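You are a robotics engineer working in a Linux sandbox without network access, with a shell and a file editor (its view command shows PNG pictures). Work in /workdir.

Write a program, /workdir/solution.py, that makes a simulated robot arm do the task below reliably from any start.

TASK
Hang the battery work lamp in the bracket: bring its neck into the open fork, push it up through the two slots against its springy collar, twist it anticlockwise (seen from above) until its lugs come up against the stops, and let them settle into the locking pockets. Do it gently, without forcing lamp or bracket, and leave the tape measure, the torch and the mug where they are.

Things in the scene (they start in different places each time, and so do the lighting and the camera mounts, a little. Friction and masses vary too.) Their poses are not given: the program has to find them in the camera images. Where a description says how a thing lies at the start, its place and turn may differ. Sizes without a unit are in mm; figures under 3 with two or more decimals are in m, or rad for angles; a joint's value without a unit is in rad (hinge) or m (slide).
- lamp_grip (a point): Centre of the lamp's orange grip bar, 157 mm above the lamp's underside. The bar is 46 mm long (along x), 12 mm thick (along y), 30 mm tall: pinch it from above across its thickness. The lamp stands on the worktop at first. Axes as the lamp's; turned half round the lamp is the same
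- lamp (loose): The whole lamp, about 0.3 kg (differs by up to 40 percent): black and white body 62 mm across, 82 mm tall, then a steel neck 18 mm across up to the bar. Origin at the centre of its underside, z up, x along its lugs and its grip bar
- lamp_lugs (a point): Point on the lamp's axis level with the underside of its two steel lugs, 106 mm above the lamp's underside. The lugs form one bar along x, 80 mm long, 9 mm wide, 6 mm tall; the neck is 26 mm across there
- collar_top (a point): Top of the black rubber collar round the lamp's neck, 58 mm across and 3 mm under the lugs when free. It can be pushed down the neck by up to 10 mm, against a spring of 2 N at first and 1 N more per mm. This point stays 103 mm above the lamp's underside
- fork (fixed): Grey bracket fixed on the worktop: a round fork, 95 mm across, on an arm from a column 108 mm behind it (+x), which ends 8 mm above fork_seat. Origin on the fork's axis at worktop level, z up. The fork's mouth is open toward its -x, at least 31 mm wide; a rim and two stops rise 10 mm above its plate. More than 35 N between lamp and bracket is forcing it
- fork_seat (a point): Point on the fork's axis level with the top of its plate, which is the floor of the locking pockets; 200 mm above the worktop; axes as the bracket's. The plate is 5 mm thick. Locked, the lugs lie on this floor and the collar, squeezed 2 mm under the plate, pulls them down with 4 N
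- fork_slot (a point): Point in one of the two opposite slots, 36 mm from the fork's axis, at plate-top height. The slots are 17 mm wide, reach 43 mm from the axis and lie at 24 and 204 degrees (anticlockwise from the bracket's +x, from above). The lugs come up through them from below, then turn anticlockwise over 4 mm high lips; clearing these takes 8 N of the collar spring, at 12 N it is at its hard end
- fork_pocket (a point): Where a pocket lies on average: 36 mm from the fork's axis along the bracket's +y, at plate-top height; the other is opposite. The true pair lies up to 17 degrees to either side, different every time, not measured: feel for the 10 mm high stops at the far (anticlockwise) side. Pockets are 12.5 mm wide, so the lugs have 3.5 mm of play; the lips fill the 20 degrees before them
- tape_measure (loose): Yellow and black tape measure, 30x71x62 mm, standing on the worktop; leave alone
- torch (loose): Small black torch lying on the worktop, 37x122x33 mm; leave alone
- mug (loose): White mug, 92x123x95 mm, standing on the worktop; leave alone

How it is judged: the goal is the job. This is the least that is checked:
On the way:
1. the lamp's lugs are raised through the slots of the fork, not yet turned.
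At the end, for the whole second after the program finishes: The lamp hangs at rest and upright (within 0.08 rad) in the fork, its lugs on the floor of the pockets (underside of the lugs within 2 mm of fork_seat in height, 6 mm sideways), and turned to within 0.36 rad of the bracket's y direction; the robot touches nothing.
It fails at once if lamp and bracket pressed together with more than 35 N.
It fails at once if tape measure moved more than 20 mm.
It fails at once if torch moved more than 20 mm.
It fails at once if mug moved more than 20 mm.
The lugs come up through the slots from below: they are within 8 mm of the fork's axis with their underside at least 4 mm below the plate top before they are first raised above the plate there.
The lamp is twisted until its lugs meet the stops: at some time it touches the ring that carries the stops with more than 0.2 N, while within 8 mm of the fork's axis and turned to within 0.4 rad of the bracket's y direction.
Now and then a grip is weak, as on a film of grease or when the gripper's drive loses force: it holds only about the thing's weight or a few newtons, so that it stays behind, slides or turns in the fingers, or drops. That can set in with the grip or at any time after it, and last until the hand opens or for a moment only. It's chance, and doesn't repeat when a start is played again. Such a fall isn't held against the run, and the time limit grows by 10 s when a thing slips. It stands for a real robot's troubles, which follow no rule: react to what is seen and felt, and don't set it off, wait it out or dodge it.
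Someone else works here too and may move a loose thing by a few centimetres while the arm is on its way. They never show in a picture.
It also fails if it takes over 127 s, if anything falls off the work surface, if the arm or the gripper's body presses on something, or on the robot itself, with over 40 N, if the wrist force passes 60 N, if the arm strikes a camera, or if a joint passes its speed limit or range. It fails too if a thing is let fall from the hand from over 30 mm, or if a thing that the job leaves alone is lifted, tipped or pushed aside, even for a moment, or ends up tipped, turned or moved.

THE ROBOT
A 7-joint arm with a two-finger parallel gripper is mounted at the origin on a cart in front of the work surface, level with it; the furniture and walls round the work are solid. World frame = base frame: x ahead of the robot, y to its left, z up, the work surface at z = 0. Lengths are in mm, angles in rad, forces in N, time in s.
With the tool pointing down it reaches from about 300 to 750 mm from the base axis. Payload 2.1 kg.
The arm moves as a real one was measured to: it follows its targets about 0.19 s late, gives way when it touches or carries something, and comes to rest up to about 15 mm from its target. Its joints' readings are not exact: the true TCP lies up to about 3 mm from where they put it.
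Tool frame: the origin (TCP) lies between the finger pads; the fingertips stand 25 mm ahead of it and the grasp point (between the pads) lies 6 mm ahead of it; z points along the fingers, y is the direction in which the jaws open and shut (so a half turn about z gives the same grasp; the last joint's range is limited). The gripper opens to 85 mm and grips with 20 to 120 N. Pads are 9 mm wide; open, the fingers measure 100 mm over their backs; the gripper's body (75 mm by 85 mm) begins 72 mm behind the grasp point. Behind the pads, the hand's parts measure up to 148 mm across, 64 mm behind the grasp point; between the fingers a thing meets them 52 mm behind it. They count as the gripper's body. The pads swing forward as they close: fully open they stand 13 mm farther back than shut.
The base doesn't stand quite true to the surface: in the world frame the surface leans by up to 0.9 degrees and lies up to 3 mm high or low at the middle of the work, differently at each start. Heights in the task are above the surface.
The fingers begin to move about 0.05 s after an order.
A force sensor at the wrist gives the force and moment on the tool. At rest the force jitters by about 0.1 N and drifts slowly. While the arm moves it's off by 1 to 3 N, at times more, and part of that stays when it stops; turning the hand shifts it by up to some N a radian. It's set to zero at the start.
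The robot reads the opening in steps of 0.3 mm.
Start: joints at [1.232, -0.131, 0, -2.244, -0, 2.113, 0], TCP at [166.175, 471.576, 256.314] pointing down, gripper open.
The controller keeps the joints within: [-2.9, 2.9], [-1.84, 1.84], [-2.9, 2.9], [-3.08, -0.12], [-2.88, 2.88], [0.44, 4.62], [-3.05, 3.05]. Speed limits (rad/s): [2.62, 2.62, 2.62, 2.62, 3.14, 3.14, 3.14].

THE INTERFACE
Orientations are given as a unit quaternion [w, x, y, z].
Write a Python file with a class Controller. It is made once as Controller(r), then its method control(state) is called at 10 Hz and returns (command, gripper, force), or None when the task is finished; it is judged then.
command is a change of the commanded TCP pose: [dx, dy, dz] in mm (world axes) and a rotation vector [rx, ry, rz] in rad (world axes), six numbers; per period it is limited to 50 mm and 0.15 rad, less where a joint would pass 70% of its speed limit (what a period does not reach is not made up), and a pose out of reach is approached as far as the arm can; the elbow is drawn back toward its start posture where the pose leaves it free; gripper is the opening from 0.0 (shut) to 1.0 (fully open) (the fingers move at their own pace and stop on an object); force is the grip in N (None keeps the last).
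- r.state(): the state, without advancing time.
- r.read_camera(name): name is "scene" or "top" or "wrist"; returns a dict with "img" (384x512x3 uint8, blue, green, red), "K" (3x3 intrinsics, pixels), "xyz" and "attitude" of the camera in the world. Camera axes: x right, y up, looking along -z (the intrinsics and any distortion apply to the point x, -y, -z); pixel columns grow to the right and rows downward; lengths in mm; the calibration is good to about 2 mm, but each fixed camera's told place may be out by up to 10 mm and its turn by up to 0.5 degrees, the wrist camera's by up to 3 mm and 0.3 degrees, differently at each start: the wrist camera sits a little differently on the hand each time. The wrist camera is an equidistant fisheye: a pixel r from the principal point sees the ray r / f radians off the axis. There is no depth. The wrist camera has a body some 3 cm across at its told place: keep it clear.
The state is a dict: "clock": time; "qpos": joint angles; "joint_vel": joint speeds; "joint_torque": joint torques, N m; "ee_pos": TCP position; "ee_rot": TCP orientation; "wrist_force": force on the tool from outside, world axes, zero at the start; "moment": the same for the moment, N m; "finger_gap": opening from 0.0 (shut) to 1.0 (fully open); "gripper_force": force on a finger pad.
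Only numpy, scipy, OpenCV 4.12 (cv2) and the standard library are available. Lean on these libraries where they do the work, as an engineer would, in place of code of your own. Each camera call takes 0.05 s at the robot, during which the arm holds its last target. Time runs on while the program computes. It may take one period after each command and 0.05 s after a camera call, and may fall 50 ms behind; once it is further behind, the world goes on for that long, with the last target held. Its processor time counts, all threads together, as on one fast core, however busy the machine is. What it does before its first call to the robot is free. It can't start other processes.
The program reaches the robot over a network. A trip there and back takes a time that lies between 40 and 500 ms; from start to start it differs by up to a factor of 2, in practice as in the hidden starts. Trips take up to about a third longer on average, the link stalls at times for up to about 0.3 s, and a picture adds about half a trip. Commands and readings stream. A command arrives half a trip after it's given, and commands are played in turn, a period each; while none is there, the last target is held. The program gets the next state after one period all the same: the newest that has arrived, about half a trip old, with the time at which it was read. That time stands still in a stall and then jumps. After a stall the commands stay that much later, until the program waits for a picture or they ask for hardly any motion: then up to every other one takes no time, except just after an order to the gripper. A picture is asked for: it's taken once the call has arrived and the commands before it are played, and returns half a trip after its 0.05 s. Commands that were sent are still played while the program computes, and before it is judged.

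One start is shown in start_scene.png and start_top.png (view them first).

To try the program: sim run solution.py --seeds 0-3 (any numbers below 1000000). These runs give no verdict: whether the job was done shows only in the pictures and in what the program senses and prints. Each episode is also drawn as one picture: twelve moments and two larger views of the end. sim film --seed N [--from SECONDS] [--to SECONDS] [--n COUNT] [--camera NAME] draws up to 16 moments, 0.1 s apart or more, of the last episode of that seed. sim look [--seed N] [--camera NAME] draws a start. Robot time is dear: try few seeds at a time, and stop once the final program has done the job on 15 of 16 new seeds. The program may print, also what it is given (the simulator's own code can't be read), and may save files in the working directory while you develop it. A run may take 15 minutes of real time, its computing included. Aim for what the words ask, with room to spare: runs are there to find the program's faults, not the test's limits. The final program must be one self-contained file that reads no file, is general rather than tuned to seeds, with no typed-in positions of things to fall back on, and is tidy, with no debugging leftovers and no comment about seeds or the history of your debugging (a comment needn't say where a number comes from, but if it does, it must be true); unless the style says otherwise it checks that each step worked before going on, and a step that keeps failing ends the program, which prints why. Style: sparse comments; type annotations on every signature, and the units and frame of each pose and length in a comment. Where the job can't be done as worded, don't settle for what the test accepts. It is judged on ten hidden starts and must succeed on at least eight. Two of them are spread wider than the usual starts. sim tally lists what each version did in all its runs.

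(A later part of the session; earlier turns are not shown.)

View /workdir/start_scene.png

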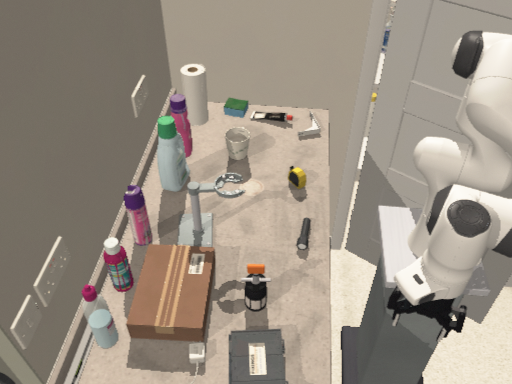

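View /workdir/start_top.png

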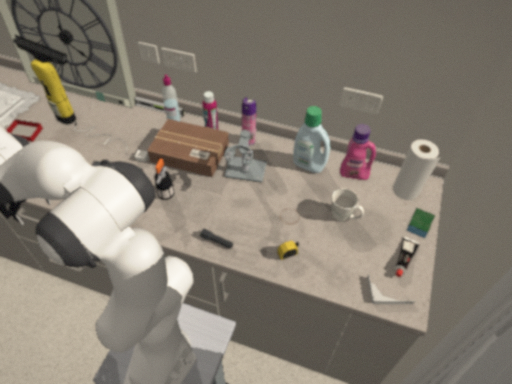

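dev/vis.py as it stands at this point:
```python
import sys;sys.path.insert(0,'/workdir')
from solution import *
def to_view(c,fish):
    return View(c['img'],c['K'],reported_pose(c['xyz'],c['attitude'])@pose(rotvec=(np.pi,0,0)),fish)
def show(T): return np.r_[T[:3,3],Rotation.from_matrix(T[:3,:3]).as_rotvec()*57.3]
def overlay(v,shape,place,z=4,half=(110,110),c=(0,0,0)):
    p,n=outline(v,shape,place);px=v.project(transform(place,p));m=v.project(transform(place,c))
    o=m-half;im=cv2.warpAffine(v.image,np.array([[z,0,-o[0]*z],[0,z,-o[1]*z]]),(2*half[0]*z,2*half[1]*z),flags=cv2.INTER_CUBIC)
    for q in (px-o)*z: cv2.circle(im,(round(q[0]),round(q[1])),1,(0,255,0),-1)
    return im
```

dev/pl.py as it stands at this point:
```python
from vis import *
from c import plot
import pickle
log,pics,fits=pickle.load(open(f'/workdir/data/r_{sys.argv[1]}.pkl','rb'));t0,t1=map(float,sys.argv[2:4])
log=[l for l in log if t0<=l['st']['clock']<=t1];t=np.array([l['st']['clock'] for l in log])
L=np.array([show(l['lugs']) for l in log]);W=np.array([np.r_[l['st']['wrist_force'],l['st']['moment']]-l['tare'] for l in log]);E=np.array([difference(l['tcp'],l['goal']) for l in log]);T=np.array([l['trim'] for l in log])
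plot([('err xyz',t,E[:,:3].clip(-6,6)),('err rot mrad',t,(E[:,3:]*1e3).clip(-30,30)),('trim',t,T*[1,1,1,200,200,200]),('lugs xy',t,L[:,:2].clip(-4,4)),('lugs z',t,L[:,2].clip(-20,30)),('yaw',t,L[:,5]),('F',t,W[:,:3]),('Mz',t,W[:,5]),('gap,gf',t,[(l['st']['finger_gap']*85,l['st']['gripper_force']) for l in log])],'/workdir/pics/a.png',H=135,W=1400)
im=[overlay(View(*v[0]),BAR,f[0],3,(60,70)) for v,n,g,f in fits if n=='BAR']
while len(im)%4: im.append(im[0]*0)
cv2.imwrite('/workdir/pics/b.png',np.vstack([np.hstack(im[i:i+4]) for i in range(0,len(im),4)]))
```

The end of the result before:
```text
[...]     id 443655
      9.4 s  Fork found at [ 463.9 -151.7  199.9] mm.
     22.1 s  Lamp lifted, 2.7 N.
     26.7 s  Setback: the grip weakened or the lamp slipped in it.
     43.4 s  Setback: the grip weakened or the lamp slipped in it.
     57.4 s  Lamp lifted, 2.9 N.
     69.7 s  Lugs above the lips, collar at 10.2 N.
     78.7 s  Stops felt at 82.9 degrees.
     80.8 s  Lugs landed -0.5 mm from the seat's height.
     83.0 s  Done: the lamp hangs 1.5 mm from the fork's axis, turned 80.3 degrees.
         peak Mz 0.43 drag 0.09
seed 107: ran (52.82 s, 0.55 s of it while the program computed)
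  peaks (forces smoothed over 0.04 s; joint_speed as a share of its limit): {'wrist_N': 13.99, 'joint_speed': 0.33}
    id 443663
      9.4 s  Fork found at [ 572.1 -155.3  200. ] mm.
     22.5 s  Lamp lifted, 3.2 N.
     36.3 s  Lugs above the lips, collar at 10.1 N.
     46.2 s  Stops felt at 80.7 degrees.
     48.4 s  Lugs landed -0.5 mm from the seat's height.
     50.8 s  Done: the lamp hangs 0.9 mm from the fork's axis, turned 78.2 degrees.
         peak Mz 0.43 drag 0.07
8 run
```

```bash
cd /workdir/dev; python3 - <<'E'
from vis import *
import pickle
im=[]
for k in (455323,423275,429690,413432,442647,446707,443655,443663):
    log,pics,fits=pickle.load(open(f'../data/r_{k}.pkl','rb'));im.append(overlay(View(*pics[-1][2]),BRACKET,log[-1]['seat'],3,(65,65)))
cv2.imwrite('../pics/c.png',np.vstack([np.hstack(im[:4]),np.hstack(im[4:])]))
E
python3 pl.py 443655 18 60; sed -n '1,/^# -* planning/p' ../solution.py; awk 'length>104' ../solution.py; wc -l ../solution.py
```

View /workdir/pics/c.png

View /workdir/pics/a.png

```text
"""Hang the work lamp in the bayonet fork of its bracket.

Units are mm, rad, N, N m and s. A Pose is a 4x4 transform (translation in mm)
from a thing's own frame to the world frame, unless its comment names another.
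"""
from collections import deque
from itertools import product
from typing import Any, Callable, Generator, NamedTuple, Optional

import cv2
import numpy as np
from numpy.typing import ArrayLike
from scipy.ndimage import gaussian_filter1d, map_coordinates, maximum_filter
from scipy.optimize import least_squares
from scipy.spatial.transform import Rotation

Array = np.ndarray
Pose = np.ndarray
Command = tuple[Array, float, float]
Steps = Generator[Command, None, Any]

SEAT_HEIGHT = 200.0  # mm, fork seat above the worktop
BAR_HEIGHT = 157.0  # mm, bar centre above the lamp's underside
BAR_OVER_LUGS = 51.0  # mm, bar centre above the lugs' underside
TCP_OVER_BAR = 16.0  # mm above the bar centre, which keeps the fingertips off the thicker neck

# Places of the lugs' underside in the seat frame: mm, and rad from its x axis.
STANDOFF = 100.0  # from the fork's axis, clear of the rim
CARRY_HEIGHT = -10.0
ENTRY_HEIGHT = -20.0
TWIST_HEIGHT = 6.3
SLOT_ANGLE = np.radians(24)
SUPPORTED_ANGLE = np.radians(40)  # from here on the plate is under both lugs
FIRST_STOP_ANGLE = np.radians(71)
LAST_STOP_ANGLE = np.radians(120)

SEATED_PULL = 4.0  # N, collar spring with the lugs on the seat
COLLAR_RATE = 1.0  # N/mm
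TWIST_PULL = SEATED_PULL + COLLAR_RATE * TWIST_HEIGHT
STOP_TORQUE = 0.27  # N m beyond the collar's friction
GRIP_FORCE = 55.0  # N
OPEN, AJAR, SHUT = 1.0, 0.6, 0.0
FULL_GAP = 85.0  # mm between the open pads
HOLDING_GAPS = (6.0, 14.5)  # mm read with the bar gripped; the neck reads more
ATTEMPTS = 5


class Setback(Exception):
    """A step did not work, but the job may be tried again."""


class Failure(Exception):
    """The job cannot go on."""


# ---------------------------------------------------------------- geometry

def pose(xyz: ArrayLike = (0, 0, 0), rotvec: ArrayLike = (0, 0, 0)) -> Pose:
    # xyz (mm) and rotvec (rad) in the parent frame.
    result = np.eye(4)
    result[:3, :3] = Rotation.from_rotvec(rotvec).as_matrix()
    result[:3, 3] = xyz
    return result


def level(x: float = 0, y: float = 0, z: float = 0, yaw: float = 0) -> Pose:
    # x, y, z (mm) and yaw (rad) in the parent frame.
    return pose((x, y, z), (0, 0, yaw))


def yaw_of(frame: Pose) -> float:
    return float(np.arctan2(frame[1, 0], frame[0, 0]))


def transform(frame: Pose, points: ArrayLike) -> Array:
    # Points (mm) from the frame to its parent.
    return np.asarray(points) @ frame[:3, :3].T + frame[:3, 3]


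def difference(goal: Pose, start: Pose) -> Array:
    # Shift (mm) and rotation vector (rad), in the parent's axes.
    turn = Rotation.from_matrix(goal[:3, :3] @ start[:3, :3].T)
    return np.r_[goal[:3, 3] - start[:3, 3], turn.as_rotvec()]


def displaced(start: Pose, change: Array) -> Pose:
    # change: shift (mm) and rotation vector (rad), in the parent's axes.
    result = pose(rotvec=change[3:]) @ start
    result[:3, 3] = start[:3, 3] + change[:3]
    return result


def reported_pose(xyz: Array, quaternion: Array) -> Pose:
    # xyz (mm) and quaternion (w, x, y, z) in the world frame.
    return pose(xyz, Rotation.from_quat(np.roll(quaternion, -1)).as_rotvec())


# ------------------------------------------------------------------ shapes
# A solid is the convex hull of an Nx3 array; all in mm, in its owner's frame.

def prism(outline: ArrayLike, bottom: float, top: float) -> Array:
    return np.array([(x, y, z) for z in (bottom, top) for x, y in outline], float)


def block(xs: ArrayLike, ys: ArrayLike, zs: ArrayLike) -> Array:
    return prism([(x, y) for x in xs for y in ys], *zs)


def arc(radius: float, degrees: ArrayLike = range(0, 360, 15)) -> Array:
    angles = np.radians(degrees)
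    return radius * np.c_[np.cos(angles), np.sin(angles)]


def ring(radii: ArrayLike, degrees: ArrayLike, zs: ArrayLike) -> list[Array]:
    cuts = np.linspace(*degrees, int(np.ptp(degrees) / 12) + 2)
    return [prism(np.vstack([arc(radius, ends) for radius in radii]), *zs)
            for ends in zip(cuts, cuts[1:])]


def rounded_block(size: ArrayLike, radius: float) -> Array:
    corners = block(*[(radius - side / 2, side / 2 - radius) for side in size])
    ball = Rotation.create_group("I").apply((0.2, 0.4, 0.8 ** 0.5)) * radius
    return (corners[:, None] + ball).reshape(-1, 3)


class Shape(NamedTuple):
    solids: list[Array]
    screens: list[Array]  # solids of another colour, which only hide edges


# Origin at the fork's seat. Rim, plate, arm, column cap and, last, the foot.
BRACKET = Shape(
    solids=[*ring((43, 47.5), (-141, 142), (-5, 10)),
            *ring((22.3, 44), (-132, 6), (-5, 0)),
            *ring((22.3, 44), (42, 140), (-5, 0)),
            prism([(-16, -16.5), (-38, -26.5), (-29, -33)], -5, 0),
            prism([(22, 1), (42, 9.5), (43, 2)], -5, 0),
            block((-41.5, -15), (16.8, 26), (-5, 0)),
            block((45, 108), (-14.6, 14.6), (-12.5, -1)),
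            prism(arc(17) + (108, 0), -19, 8),
            block((60, 170), (-75, 75), (-200, -194.5))],
    screens=[prism(arc(14) + (108, 0), -194, -19)])
# Origin at the centre of the grip bar.
BAR = Shape(solids=[rounded_block((46, 12, 30), 4.2)], screens=[])
BAR_BETWEEN_PADS = BAR._replace(screens=[block((-8, 8), (-14, 14), (-11, 28))])


# -------------------------------------------------------------- perception

class View(NamedTuple):
    image: Array
    intrinsics: Array
    camera: Pose  # x right, y down, z ahead
    fisheye: bool

    def project(self, points: Array) -> Array:
        # World points (mm) to pixels (column, row).
        local = transform(np.linalg.inv(self.camera), points)
        radius = np.hypot(local[..., 0], local[..., 1]) + 1e-9
        depth = local[..., 2]
        scale = np.arctan2(radius, depth) / radius if self.fisheye else 1 / depth
        flat = local[..., :2] * scale[..., None]
        return flat * np.diag(self.intrinsics)[:2] + self.intrinsics[:2, 2]

    def remounted(self, mount: Pose) -> "View":
        # mount: the true camera in the frame of the told one.
        return self._replace(camera=self.camera @ mount)


def sample(image: Array, pixels: Array, outside: float = 0) -> Array:
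    return map_coordinates(image, [pixels[..., 1], pixels[..., 0]], order=1, cval=outside)


def warmth(image: Array) -> tuple[Array, Array]:
    """Log of red over blue beyond the worktop's, which shadows hardly alter, and where it is valid."""
    blue, _, red = cv2.split(cv2.GaussianBlur(image.astype(np.float32), (0, 0), 0.5) + 3)
    ratio = np.log(red / blue)
    lit = np.maximum(red, blue) > 40
    return ratio - np.percentile(ratio[lit], 65), lit


def greyness(image: Array) -> Array:
    """About 1 on the bracket and 0 on the worktop."""
    excess, lit = warmth(image)
    grey = np.interp(-excess, (-0.04, 0.22, 0.3, 0.4), (-0.2, 1.2, 1.2, 0))
    return np.where(lit, grey, 0.5).astype(np.float32)


def orangeness(image: Array) -> Array:
    """About 1 on the grip bar and 0 elsewhere."""
    hue = cv2.cvtColor(image.astype(np.float32), cv2.COLOR_BGR2HSV)[..., 0]
    core = (np.abs(hue - 27) < 14) & (warmth(image)[0] > 0.72) & (image[..., 2] > 60)
    # A linear measure keeps the edge in place whatever lies behind it.
    strength = np.clip((image[..., 2] - 1.4 * image[..., 0]) / 130, 0, 1.5)
    return (strength * cv2.dilate(np.uint8(core), None)).astype(np.float32)


def plan_grid(centre: ArrayLike, reach: ArrayLike, cell: float) -> Array:
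    # World x, y (mm) of cells `cell` mm wide, up to `reach` mm from the centre.
    axes = [middle + cell * np.arange(-(half // cell), half // cell + 1)
            for middle, half in zip(centre, reach)]
    return np.dstack(np.meshgrid(*axes))


def plan_view(view: View, colour: Array, grid: Array, height: float) -> Array:
    # The colour map as it lies in the plane at a world height (mm).
    return sample(colour, view.project(np.dstack([grid, np.full(grid.shape[:2], height)])))


def fill_hulls(hulls: list[Array], size: tuple[int, int]) -> Array:
    mask = np.zeros(size, np.float32)
    for pixels in hulls:
        cv2.fillConvexPoly(mask, cv2.convexHull(np.int32(pixels * 16)), 1, shift=4)
    return mask


def match_in_plan(plan: Array, solids: list[Array], cell: float, yaws: Array) -> Array:
    """Contrast of a footprint with its surroundings, per yaw (rad) and cell (`cell` mm wide)."""
    half = int((np.linalg.norm(np.vstack(solids)[:, :2], axis=1).max() + 12) / cell)
    scores = []
    for yaw in yaws:
        turn = level(yaw=yaw)
        inside = fill_hulls([transform(turn, solid)[:, :2] / cell + half for solid in solids],
                            (2 * half + 1, 2 * half + 1))
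        around = cv2.dilate(inside, None, iterations=round(12 / cell)) - inside
        scores.append(cv2.filter2D(plan, -1, inside / inside.sum() - around / around.sum(),
                                   borderType=cv2.BORDER_CONSTANT))
    return np.array(scores)


def best_match(scores: Array, grid: Array, height: float, yaws: Array) -> tuple[Pose, float]:
    # The best pose, at a world height (mm), and its score.
    turn, row, column = np.unravel_index(scores.argmax(), scores.shape)
    return level(*grid[row, column], height, yaws[turn]), float(scores.max())


def search_bracket(views: list[View], grid: Array, yaws: Array) -> tuple[Pose, float]:
    """The seat pose at which all views best show both fork and foot, and its score."""
    cell = grid[0, 1, 0] - grid[0, 0, 0]  # mm
    scores = []
    for view in views:
        colour = greyness(view.image)
        for solids, height in ((BRACKET.solids[:-1], SEAT_HEIGHT), (BRACKET.solids[-1:], 5)):
            scores.append(match_in_plan(plan_view(view, colour, grid, height), solids, cell, yaws))
    # Calibration errors let the views disagree by a few cells.
    agreed = maximum_filter(scores, (1, 1, 9, 9)).min(axis=0)
    return best_match(0.7 * agreed + 0.3 * np.mean(scores, axis=0), grid, SEAT_HEIGHT, yaws)


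def search_bar(view: View, grid: Array, height: float) -> tuple[Pose, float]:
    """The best pose of an upright grip bar centred at a world height (mm), and its score."""
    yaws = np.radians(np.arange(0, 180, 10))
    plan = plan_view(view, orangeness(view.image), grid, height)
    scores = match_in_plan(plan, BAR.solids, grid[0, 1, 0] - grid[0, 0, 0], yaws)
    return best_match(scores, grid, height, yaws)


def free_spots(view: View, grid: Array) -> Array:
    """World x, y (mm) of the grid cells with enough bare worktop round them for the lamp."""
    cell = grid[0, 1, 0] - grid[0, 0, 0]  # mm
    tint = plan_view(view, cv2.blur(warmth(view.image)[0], (3, 3)), grid, 0)
    brightness = np.log(plan_view(view, view.image.mean(axis=2), grid, 0) + 10)
    roughness = cv2.morphologyEx(brightness, cv2.MORPH_GRADIENT, None)
    bare = (np.abs(tint - np.median(tint)) < 0.13) & (roughness < 0.2) & (brightness > np.log(50))
    bare = np.pad(bare[1:-1, 1:-1], 1)
    return grid[cv2.distanceTransform(np.uint8(bare), cv2.DIST_L2, 5) * cell > 65]


def outline(view: View, shape: Shape, place: Pose) -> tuple[Array, Array]:
    """Points on the silhouette (mm, shape's frame) and their outward normals in the image."""
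    hulls = [view.project(transform(place, solid)) for solid in shape.solids + shape.screens]
    points, normals = [], []
    for solid, pixels in zip(shape.solids, hulls):
        order = cv2.convexHull(np.float32(pixels), returnPoints=False).ravel()
        order = np.r_[order, order[0]]
        edges = np.diff(pixels[order], axis=0)
        lengths = np.linalg.norm(edges, axis=1)
        along = np.r_[0, np.cumsum(lengths)]
        stations = np.arange(1, along[-1], 3.0)
        points.append(np.transpose([np.interp(stations, along, axis) for axis in solid[order].T]))
        index = np.searchsorted(along, stations) - 1
        normals.append(edges[index, ::-1] * (1, -1) / lengths[index, None])
    points, normals = np.vstack(points), np.vstack(normals)
    beyond = view.project(transform(place, points)) + 2.5 * normals
    free = sample(fill_hulls(hulls, view.image.shape[:2]), beyond, outside=1) < 0.05
    return points[free], normals[free]


class Edges(NamedTuple):
    points: Array  # mm, shape's frame
    normals: Array
    pixels: Array
    sought: int


def find_edges(view: View, colour: Array, shape: Shape, place: Pose, reach: float) -> Edges:
    """Where the colour falls off, within `reach` pixels of the expected silhouette."""
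    points, normals = outline(view, shape, place)
    offsets = np.arange(-reach - 2, reach + 2.1, 0.2)
    lines = view.project(transform(place, points))[:, None] + offsets[:, None] * normals[:, None]
    fall = -gaussian_filter1d(sample(colour, lines), 4, order=1)[:, 10:-10] / 0.2
    pixels = lines[np.arange(len(points)), fall.argmax(axis=1) + 10]
    sharp = fall.max(axis=1) > 0.21
    return Edges(points[sharp], normals[sharp], pixels[sharp], len(points))


class Fit(NamedTuple):
    place: Pose
    mount: Pose  # the true camera in the frame of the views' one
    support: float  # share of the silhouette found where the fit puts it


def fit_shape(views: list[View], colour_of: Callable[[Array], Array], shape: Shape,
              guess: Pose, doubt: ArrayLike, mount_doubt: ArrayLike = (0,) * 6,
              mounting: Pose = np.eye(4)) -> Fit:
    """Fit a silhouette and, if it is in doubt, the camera's mount.

    Doubts are standard deviations (3 in mm, 3 in rad): the shape's in its own frame, the
    mount's in the frame of whatever carries the camera at the pose `mounting`.
    """
    colours = [colour_of(view.image) for view in views]
    scales = np.r_[doubt, mount_doubt]

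    def unpack(unknowns: Array) -> tuple[Pose, Pose]:
        shift, turn, mount_shift, mount_turn = (unknowns * scales).reshape(4, 3)
        return (guess @ pose(shift, turn),
                np.linalg.inv(mounting) @ pose(mount_shift, mount_turn) @ mounting)

    def misses(unknowns: Array) -> Array:
        place, mount = unpack(unknowns)
        return np.concatenate([
            np.sum((view.remounted(mount).project(transform(place, edges.points)) - edges.pixels)
                   * edges.normals, axis=1) for view, edges in zip(views, found)])

    def residuals(unknowns: Array, tolerance: float) -> Array:
        miss = misses(unknowns)
        return np.r_[miss / np.sqrt(np.hypot(1, miss / tolerance)), unknowns]

    solution = np.zeros(12)
    for reach in (16, 8, 4, 2):
        place, mount = unpack(solution)
        found = [find_edges(view.remounted(mount), colour, shape, place, reach)
                 for view, colour in zip(views, colours)]
        solution = least_squares(residuals, solution, args=(reach / 6,), ftol=1e-4, max_nfev=20).x
    sought = max(1, sum(edges.sought for edges in found))
    return Fit(*unpack(solution), float(np.sum(np.abs(misses(solution)) < 1.2) / sought))


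# --------------------------------------------------------------------- arm

# Modified Denavit-Hartenberg rows up to the flange: a (mm), d (mm), alpha (quarter turns).
LINKS = ((0, 333, 0), (0, 0, -1), (0, 316, 1), (82.5, 0, 1), (-82.5, 384, -1), (0, 0, 1),
         (88, 107, 1))
TOOL_LENGTH = 166.4  # mm, flange to TCP
JOINT_RANGE = np.array([[-2.9, -1.84, -2.9, -3.08, -2.88, 0.44, -3.05],
                        [2.9, 1.84, 2.9, -0.12, 2.88, 4.62, 3.05]])  # rad
# An approximate model of the arm as springs with dry friction in the joints.
JOINT_STIFFNESS = np.diag([40, 30, 50, 25, 35, 25, 10])  # N m/rad
FLANGE_STIFFNESS = np.diag([400, 400, 400, 15, 15, 15])  # N/m and N m/rad
JOINT_FRICTION = np.array([0.58, 0.9, 0.58, 0.67, 0.67, 0.67, 0.26])  # N m
JOINT_BIAS = np.array([0, 1.05, 0, -0.55, 0, 0.05, 0.07])  # N m
FRICTION_RAMP = 0.0008  # rad of joint motion over which the compensation builds up
TRIM_GAIN = 0.08
TO_MM = np.array([1000, 1000, 1000, 1, 1, 1])


def joint_frames(joints: Array) -> Array:
    # World poses of the seven joints (the last is the flange) and of the TCP.
    frames = [np.eye(4)]
    for (a, d, alpha), angle in zip(LINKS, joints):
        frames.append(frames[-1] @ pose((a, 0, 0), (alpha * np.pi / 2, 0, 0)) @ level(z=d, yaw=angle))
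    return np.array(frames[1:] + [frames[-1] @ level(z=TOOL_LENGTH)])


def jacobians(frames: Array) -> list[Array]:
    # Joint motion (rad) to the motion (m and rad, world axes) of the flange and of the TCP.
    axes, origins = frames[:7, :3, 2], frames[:7, :3, 3]
    return [np.hstack([np.cross(axes, point - origins) / 1000, axes]).T
            for point in frames[6:, :3, 3]]


def reachable(joints: Array, waypoints: list[Pose]) -> bool:
    """Whether the arm can pass through these TCP poses with its wrist in open space."""
    for waypoint in waypoints:
        for remaining in (*range(12, 0, -1), 1):
            frames = joint_frames(joints)
            change = difference(waypoint, frames[-1]) / TO_MM / remaining
            jac = jacobians(frames)[1]
            elbow_return = -0.2 * joints[2] * np.eye(7)[2]
            motion = elbow_return + np.linalg.pinv(jac) @ (change - jac @ elbow_return)  # rad
            joints = joints + motion
            wrist = frames[5:7, :3, 3]  # mm, world frame
            radii = np.linalg.norm(wrist[:, :2], axis=1)
            if (np.any(joints < JOINT_RANGE[0] + 0.1) or np.any(joints > JOINT_RANGE[1] - 0.1)
                    or np.abs(motion).max() > 0.45
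                    or radii.min() < 210 or radii.max() > 720 or wrist[:, 2].min() < 150):
                return False
    return True


def never() -> bool:
    return False


class Arm:
    """Makes the soft, sticking arm follow a TCP pose; each motion yields one command a period."""

    def __init__(self, state: dict) -> None:
        self.state = state
        self.fresh = True
        self.wrenches: deque[Array] = deque([np.zeros(6)], maxlen=3)
        self.goal = self.sent = self.aim = self.tcp  # TCP poses: wanted, commanded, trimmed
        self.recent_goals = deque([self.goal] * 8, maxlen=8)
        self.trim = np.zeros(6)  # mm and rad, world axes
        self.trim_gain = np.full(6, TRIM_GAIN)
        self.sliding = np.zeros(7)
        self.load = 0.0  # N expected to pull the hand down
        self.opening = OPEN

    def update(self, state: dict) -> None:
        self.fresh = state["clock"] > self.state["clock"]
        self.state = state
        if self.fresh:
            self.wrenches.append(np.r_[state["wrist_force"], state["moment"]])

    @property
    def tcp(self) -> Pose:
        return reported_pose(self.state["ee_pos"], self.state["ee_rot"])

    @property
    def wrench(self) -> Array:
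        # Smoothed force (N) and moment (N m) on the tool, world axes.
        return np.mean(self.wrenches, axis=0)

    @property
    def gap(self) -> float:
        return self.state["finger_gap"] * FULL_GAP  # mm

    def step(self) -> Steps:
        # Only the error that no recent goal explains is integrated, so lag winds nothing up.
        tcp = self.tcp
        errors = np.array([difference(goal, tcp) for goal in self.recent_goals])[:-2]
        slack = np.repeat((0.2, 0.0015), 3)  # mm, rad
        error = np.clip(0, errors.min(axis=0) - slack, errors.max(axis=0) + slack)
        limit = np.repeat((8, 0.04), 3)  # mm, rad
        if self.fresh:
            self.trim = np.clip(self.trim + self.trim_gain * error.clip(-limit / 3, limit / 3),
                                -limit, limit)
        self.recent_goals.append(self.goal)

        # Lead the aim by the stretch that overcomes joint friction and carries the load.
        aim = displaced(self.goal, self.trim)
        flange, jac = jacobians(joint_frames(self.state["qpos"]))
        joint_motion = np.linalg.pinv(jac) @ (difference(aim, self.aim) / TO_MM)
        self.sliding = np.clip(self.sliding + joint_motion / FRICTION_RAMP, -1, 1)
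        torque = JOINT_FRICTION * self.sliding - JOINT_BIAS + jac[2] * self.load
        stretch = np.linalg.solve(JOINT_STIFFNESS + flange.T @ FLANGE_STIFFNESS @ flange, torque)
        change = difference(displaced(aim, TO_MM * (jac @ stretch)), self.sent)
        change /= max(1, np.linalg.norm(change[:3]) / 45, np.linalg.norm(change[3:]) / 0.14)
        self.aim, self.sent = aim, displaced(self.sent, change)
        yield change, self.opening, GRIP_FORCE

    def wait(self, seconds: float, until: Callable[[], bool] = never) -> Steps:
        for _ in range(round(seconds * 10)):
            if until():
                return True
            yield from self.step()
        return until()

    def follow(self, path: list[Pose], until: Callable[[], bool] = never) -> Steps:
        """Take one TCP pose a period; returns whether `until` cut the path short."""
        for goal in path:
            if until():
                return True
            self.goal = goal
            yield from self.step()
        return False

    def line(self, goal: Pose, speed: float, turn_speed: float = 0.8) -> list[Pose]:
        # TCP poses to the goal, at mean speeds in mm/s and rad/s.
        change = difference(goal, self.goal)
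        seconds = max(np.linalg.norm(change[:3]) / speed, np.linalg.norm(change[3:]) / turn_speed)
        phases = np.linspace(0, np.pi, int(seconds * 10) + 4)[1:]
        return [displaced(self.goal, change * (1 - np.cos(phase)) / 2) for phase in phases]

    def near_goal(self, tolerance: float) -> bool:
        # tolerance in mm; a turn counts by its effect 100 mm away.
        error = difference(self.goal, self.tcp)
        return max(np.linalg.norm(error[:3]), 100 * np.linalg.norm(error[3:])) < tolerance

    def move(self, goal: Pose, speed: float, turn_speed: float = 0.8, tolerance: float = 5,
             until: Callable[[], bool] = never) -> Steps:
        """Go to a TCP pose (mm/s, rad/s, mm); returns whether `until` cut the move short."""
        if (yield from self.follow(self.line(goal, speed, turn_speed) + [goal] * 4, until)):
            return True
        yield from self.wait(2, lambda: until() or self.near_goal(tolerance))
        if not until() and not self.near_goal(20):
            raise Failure("the arm does not get where it is sent")
        return until()

    def halt(self) -> None:
        self.goal = self.tcp
        self.aim = displaced(self.goal, self.trim)
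        self.sliding[:] = 0
        self.recent_goals.extend([self.goal] * len(self.recent_goals))

    def relax(self, load: float) -> None:
        """Stay here, pressing on nothing and bearing only a load (N)."""
        self.load = load
        self.trim[:] = 0
        self.trim_gain[:] = TRIM_GAIN
        self.halt()

    def set_fingers(self, opening: float) -> Steps:
        self.opening = opening
        yield from self.wait(0.5)
        yield from self.wait(1.5, lambda: abs(self.gap - opening * FULL_GAP) < 2 or (
            opening == SHUT and self.state["gripper_force"] > GRIP_FORCE / 4))
        yield from self.wait(0.2)


# ---------------------------------------------------------------- planning
1030 ../solution.py
```

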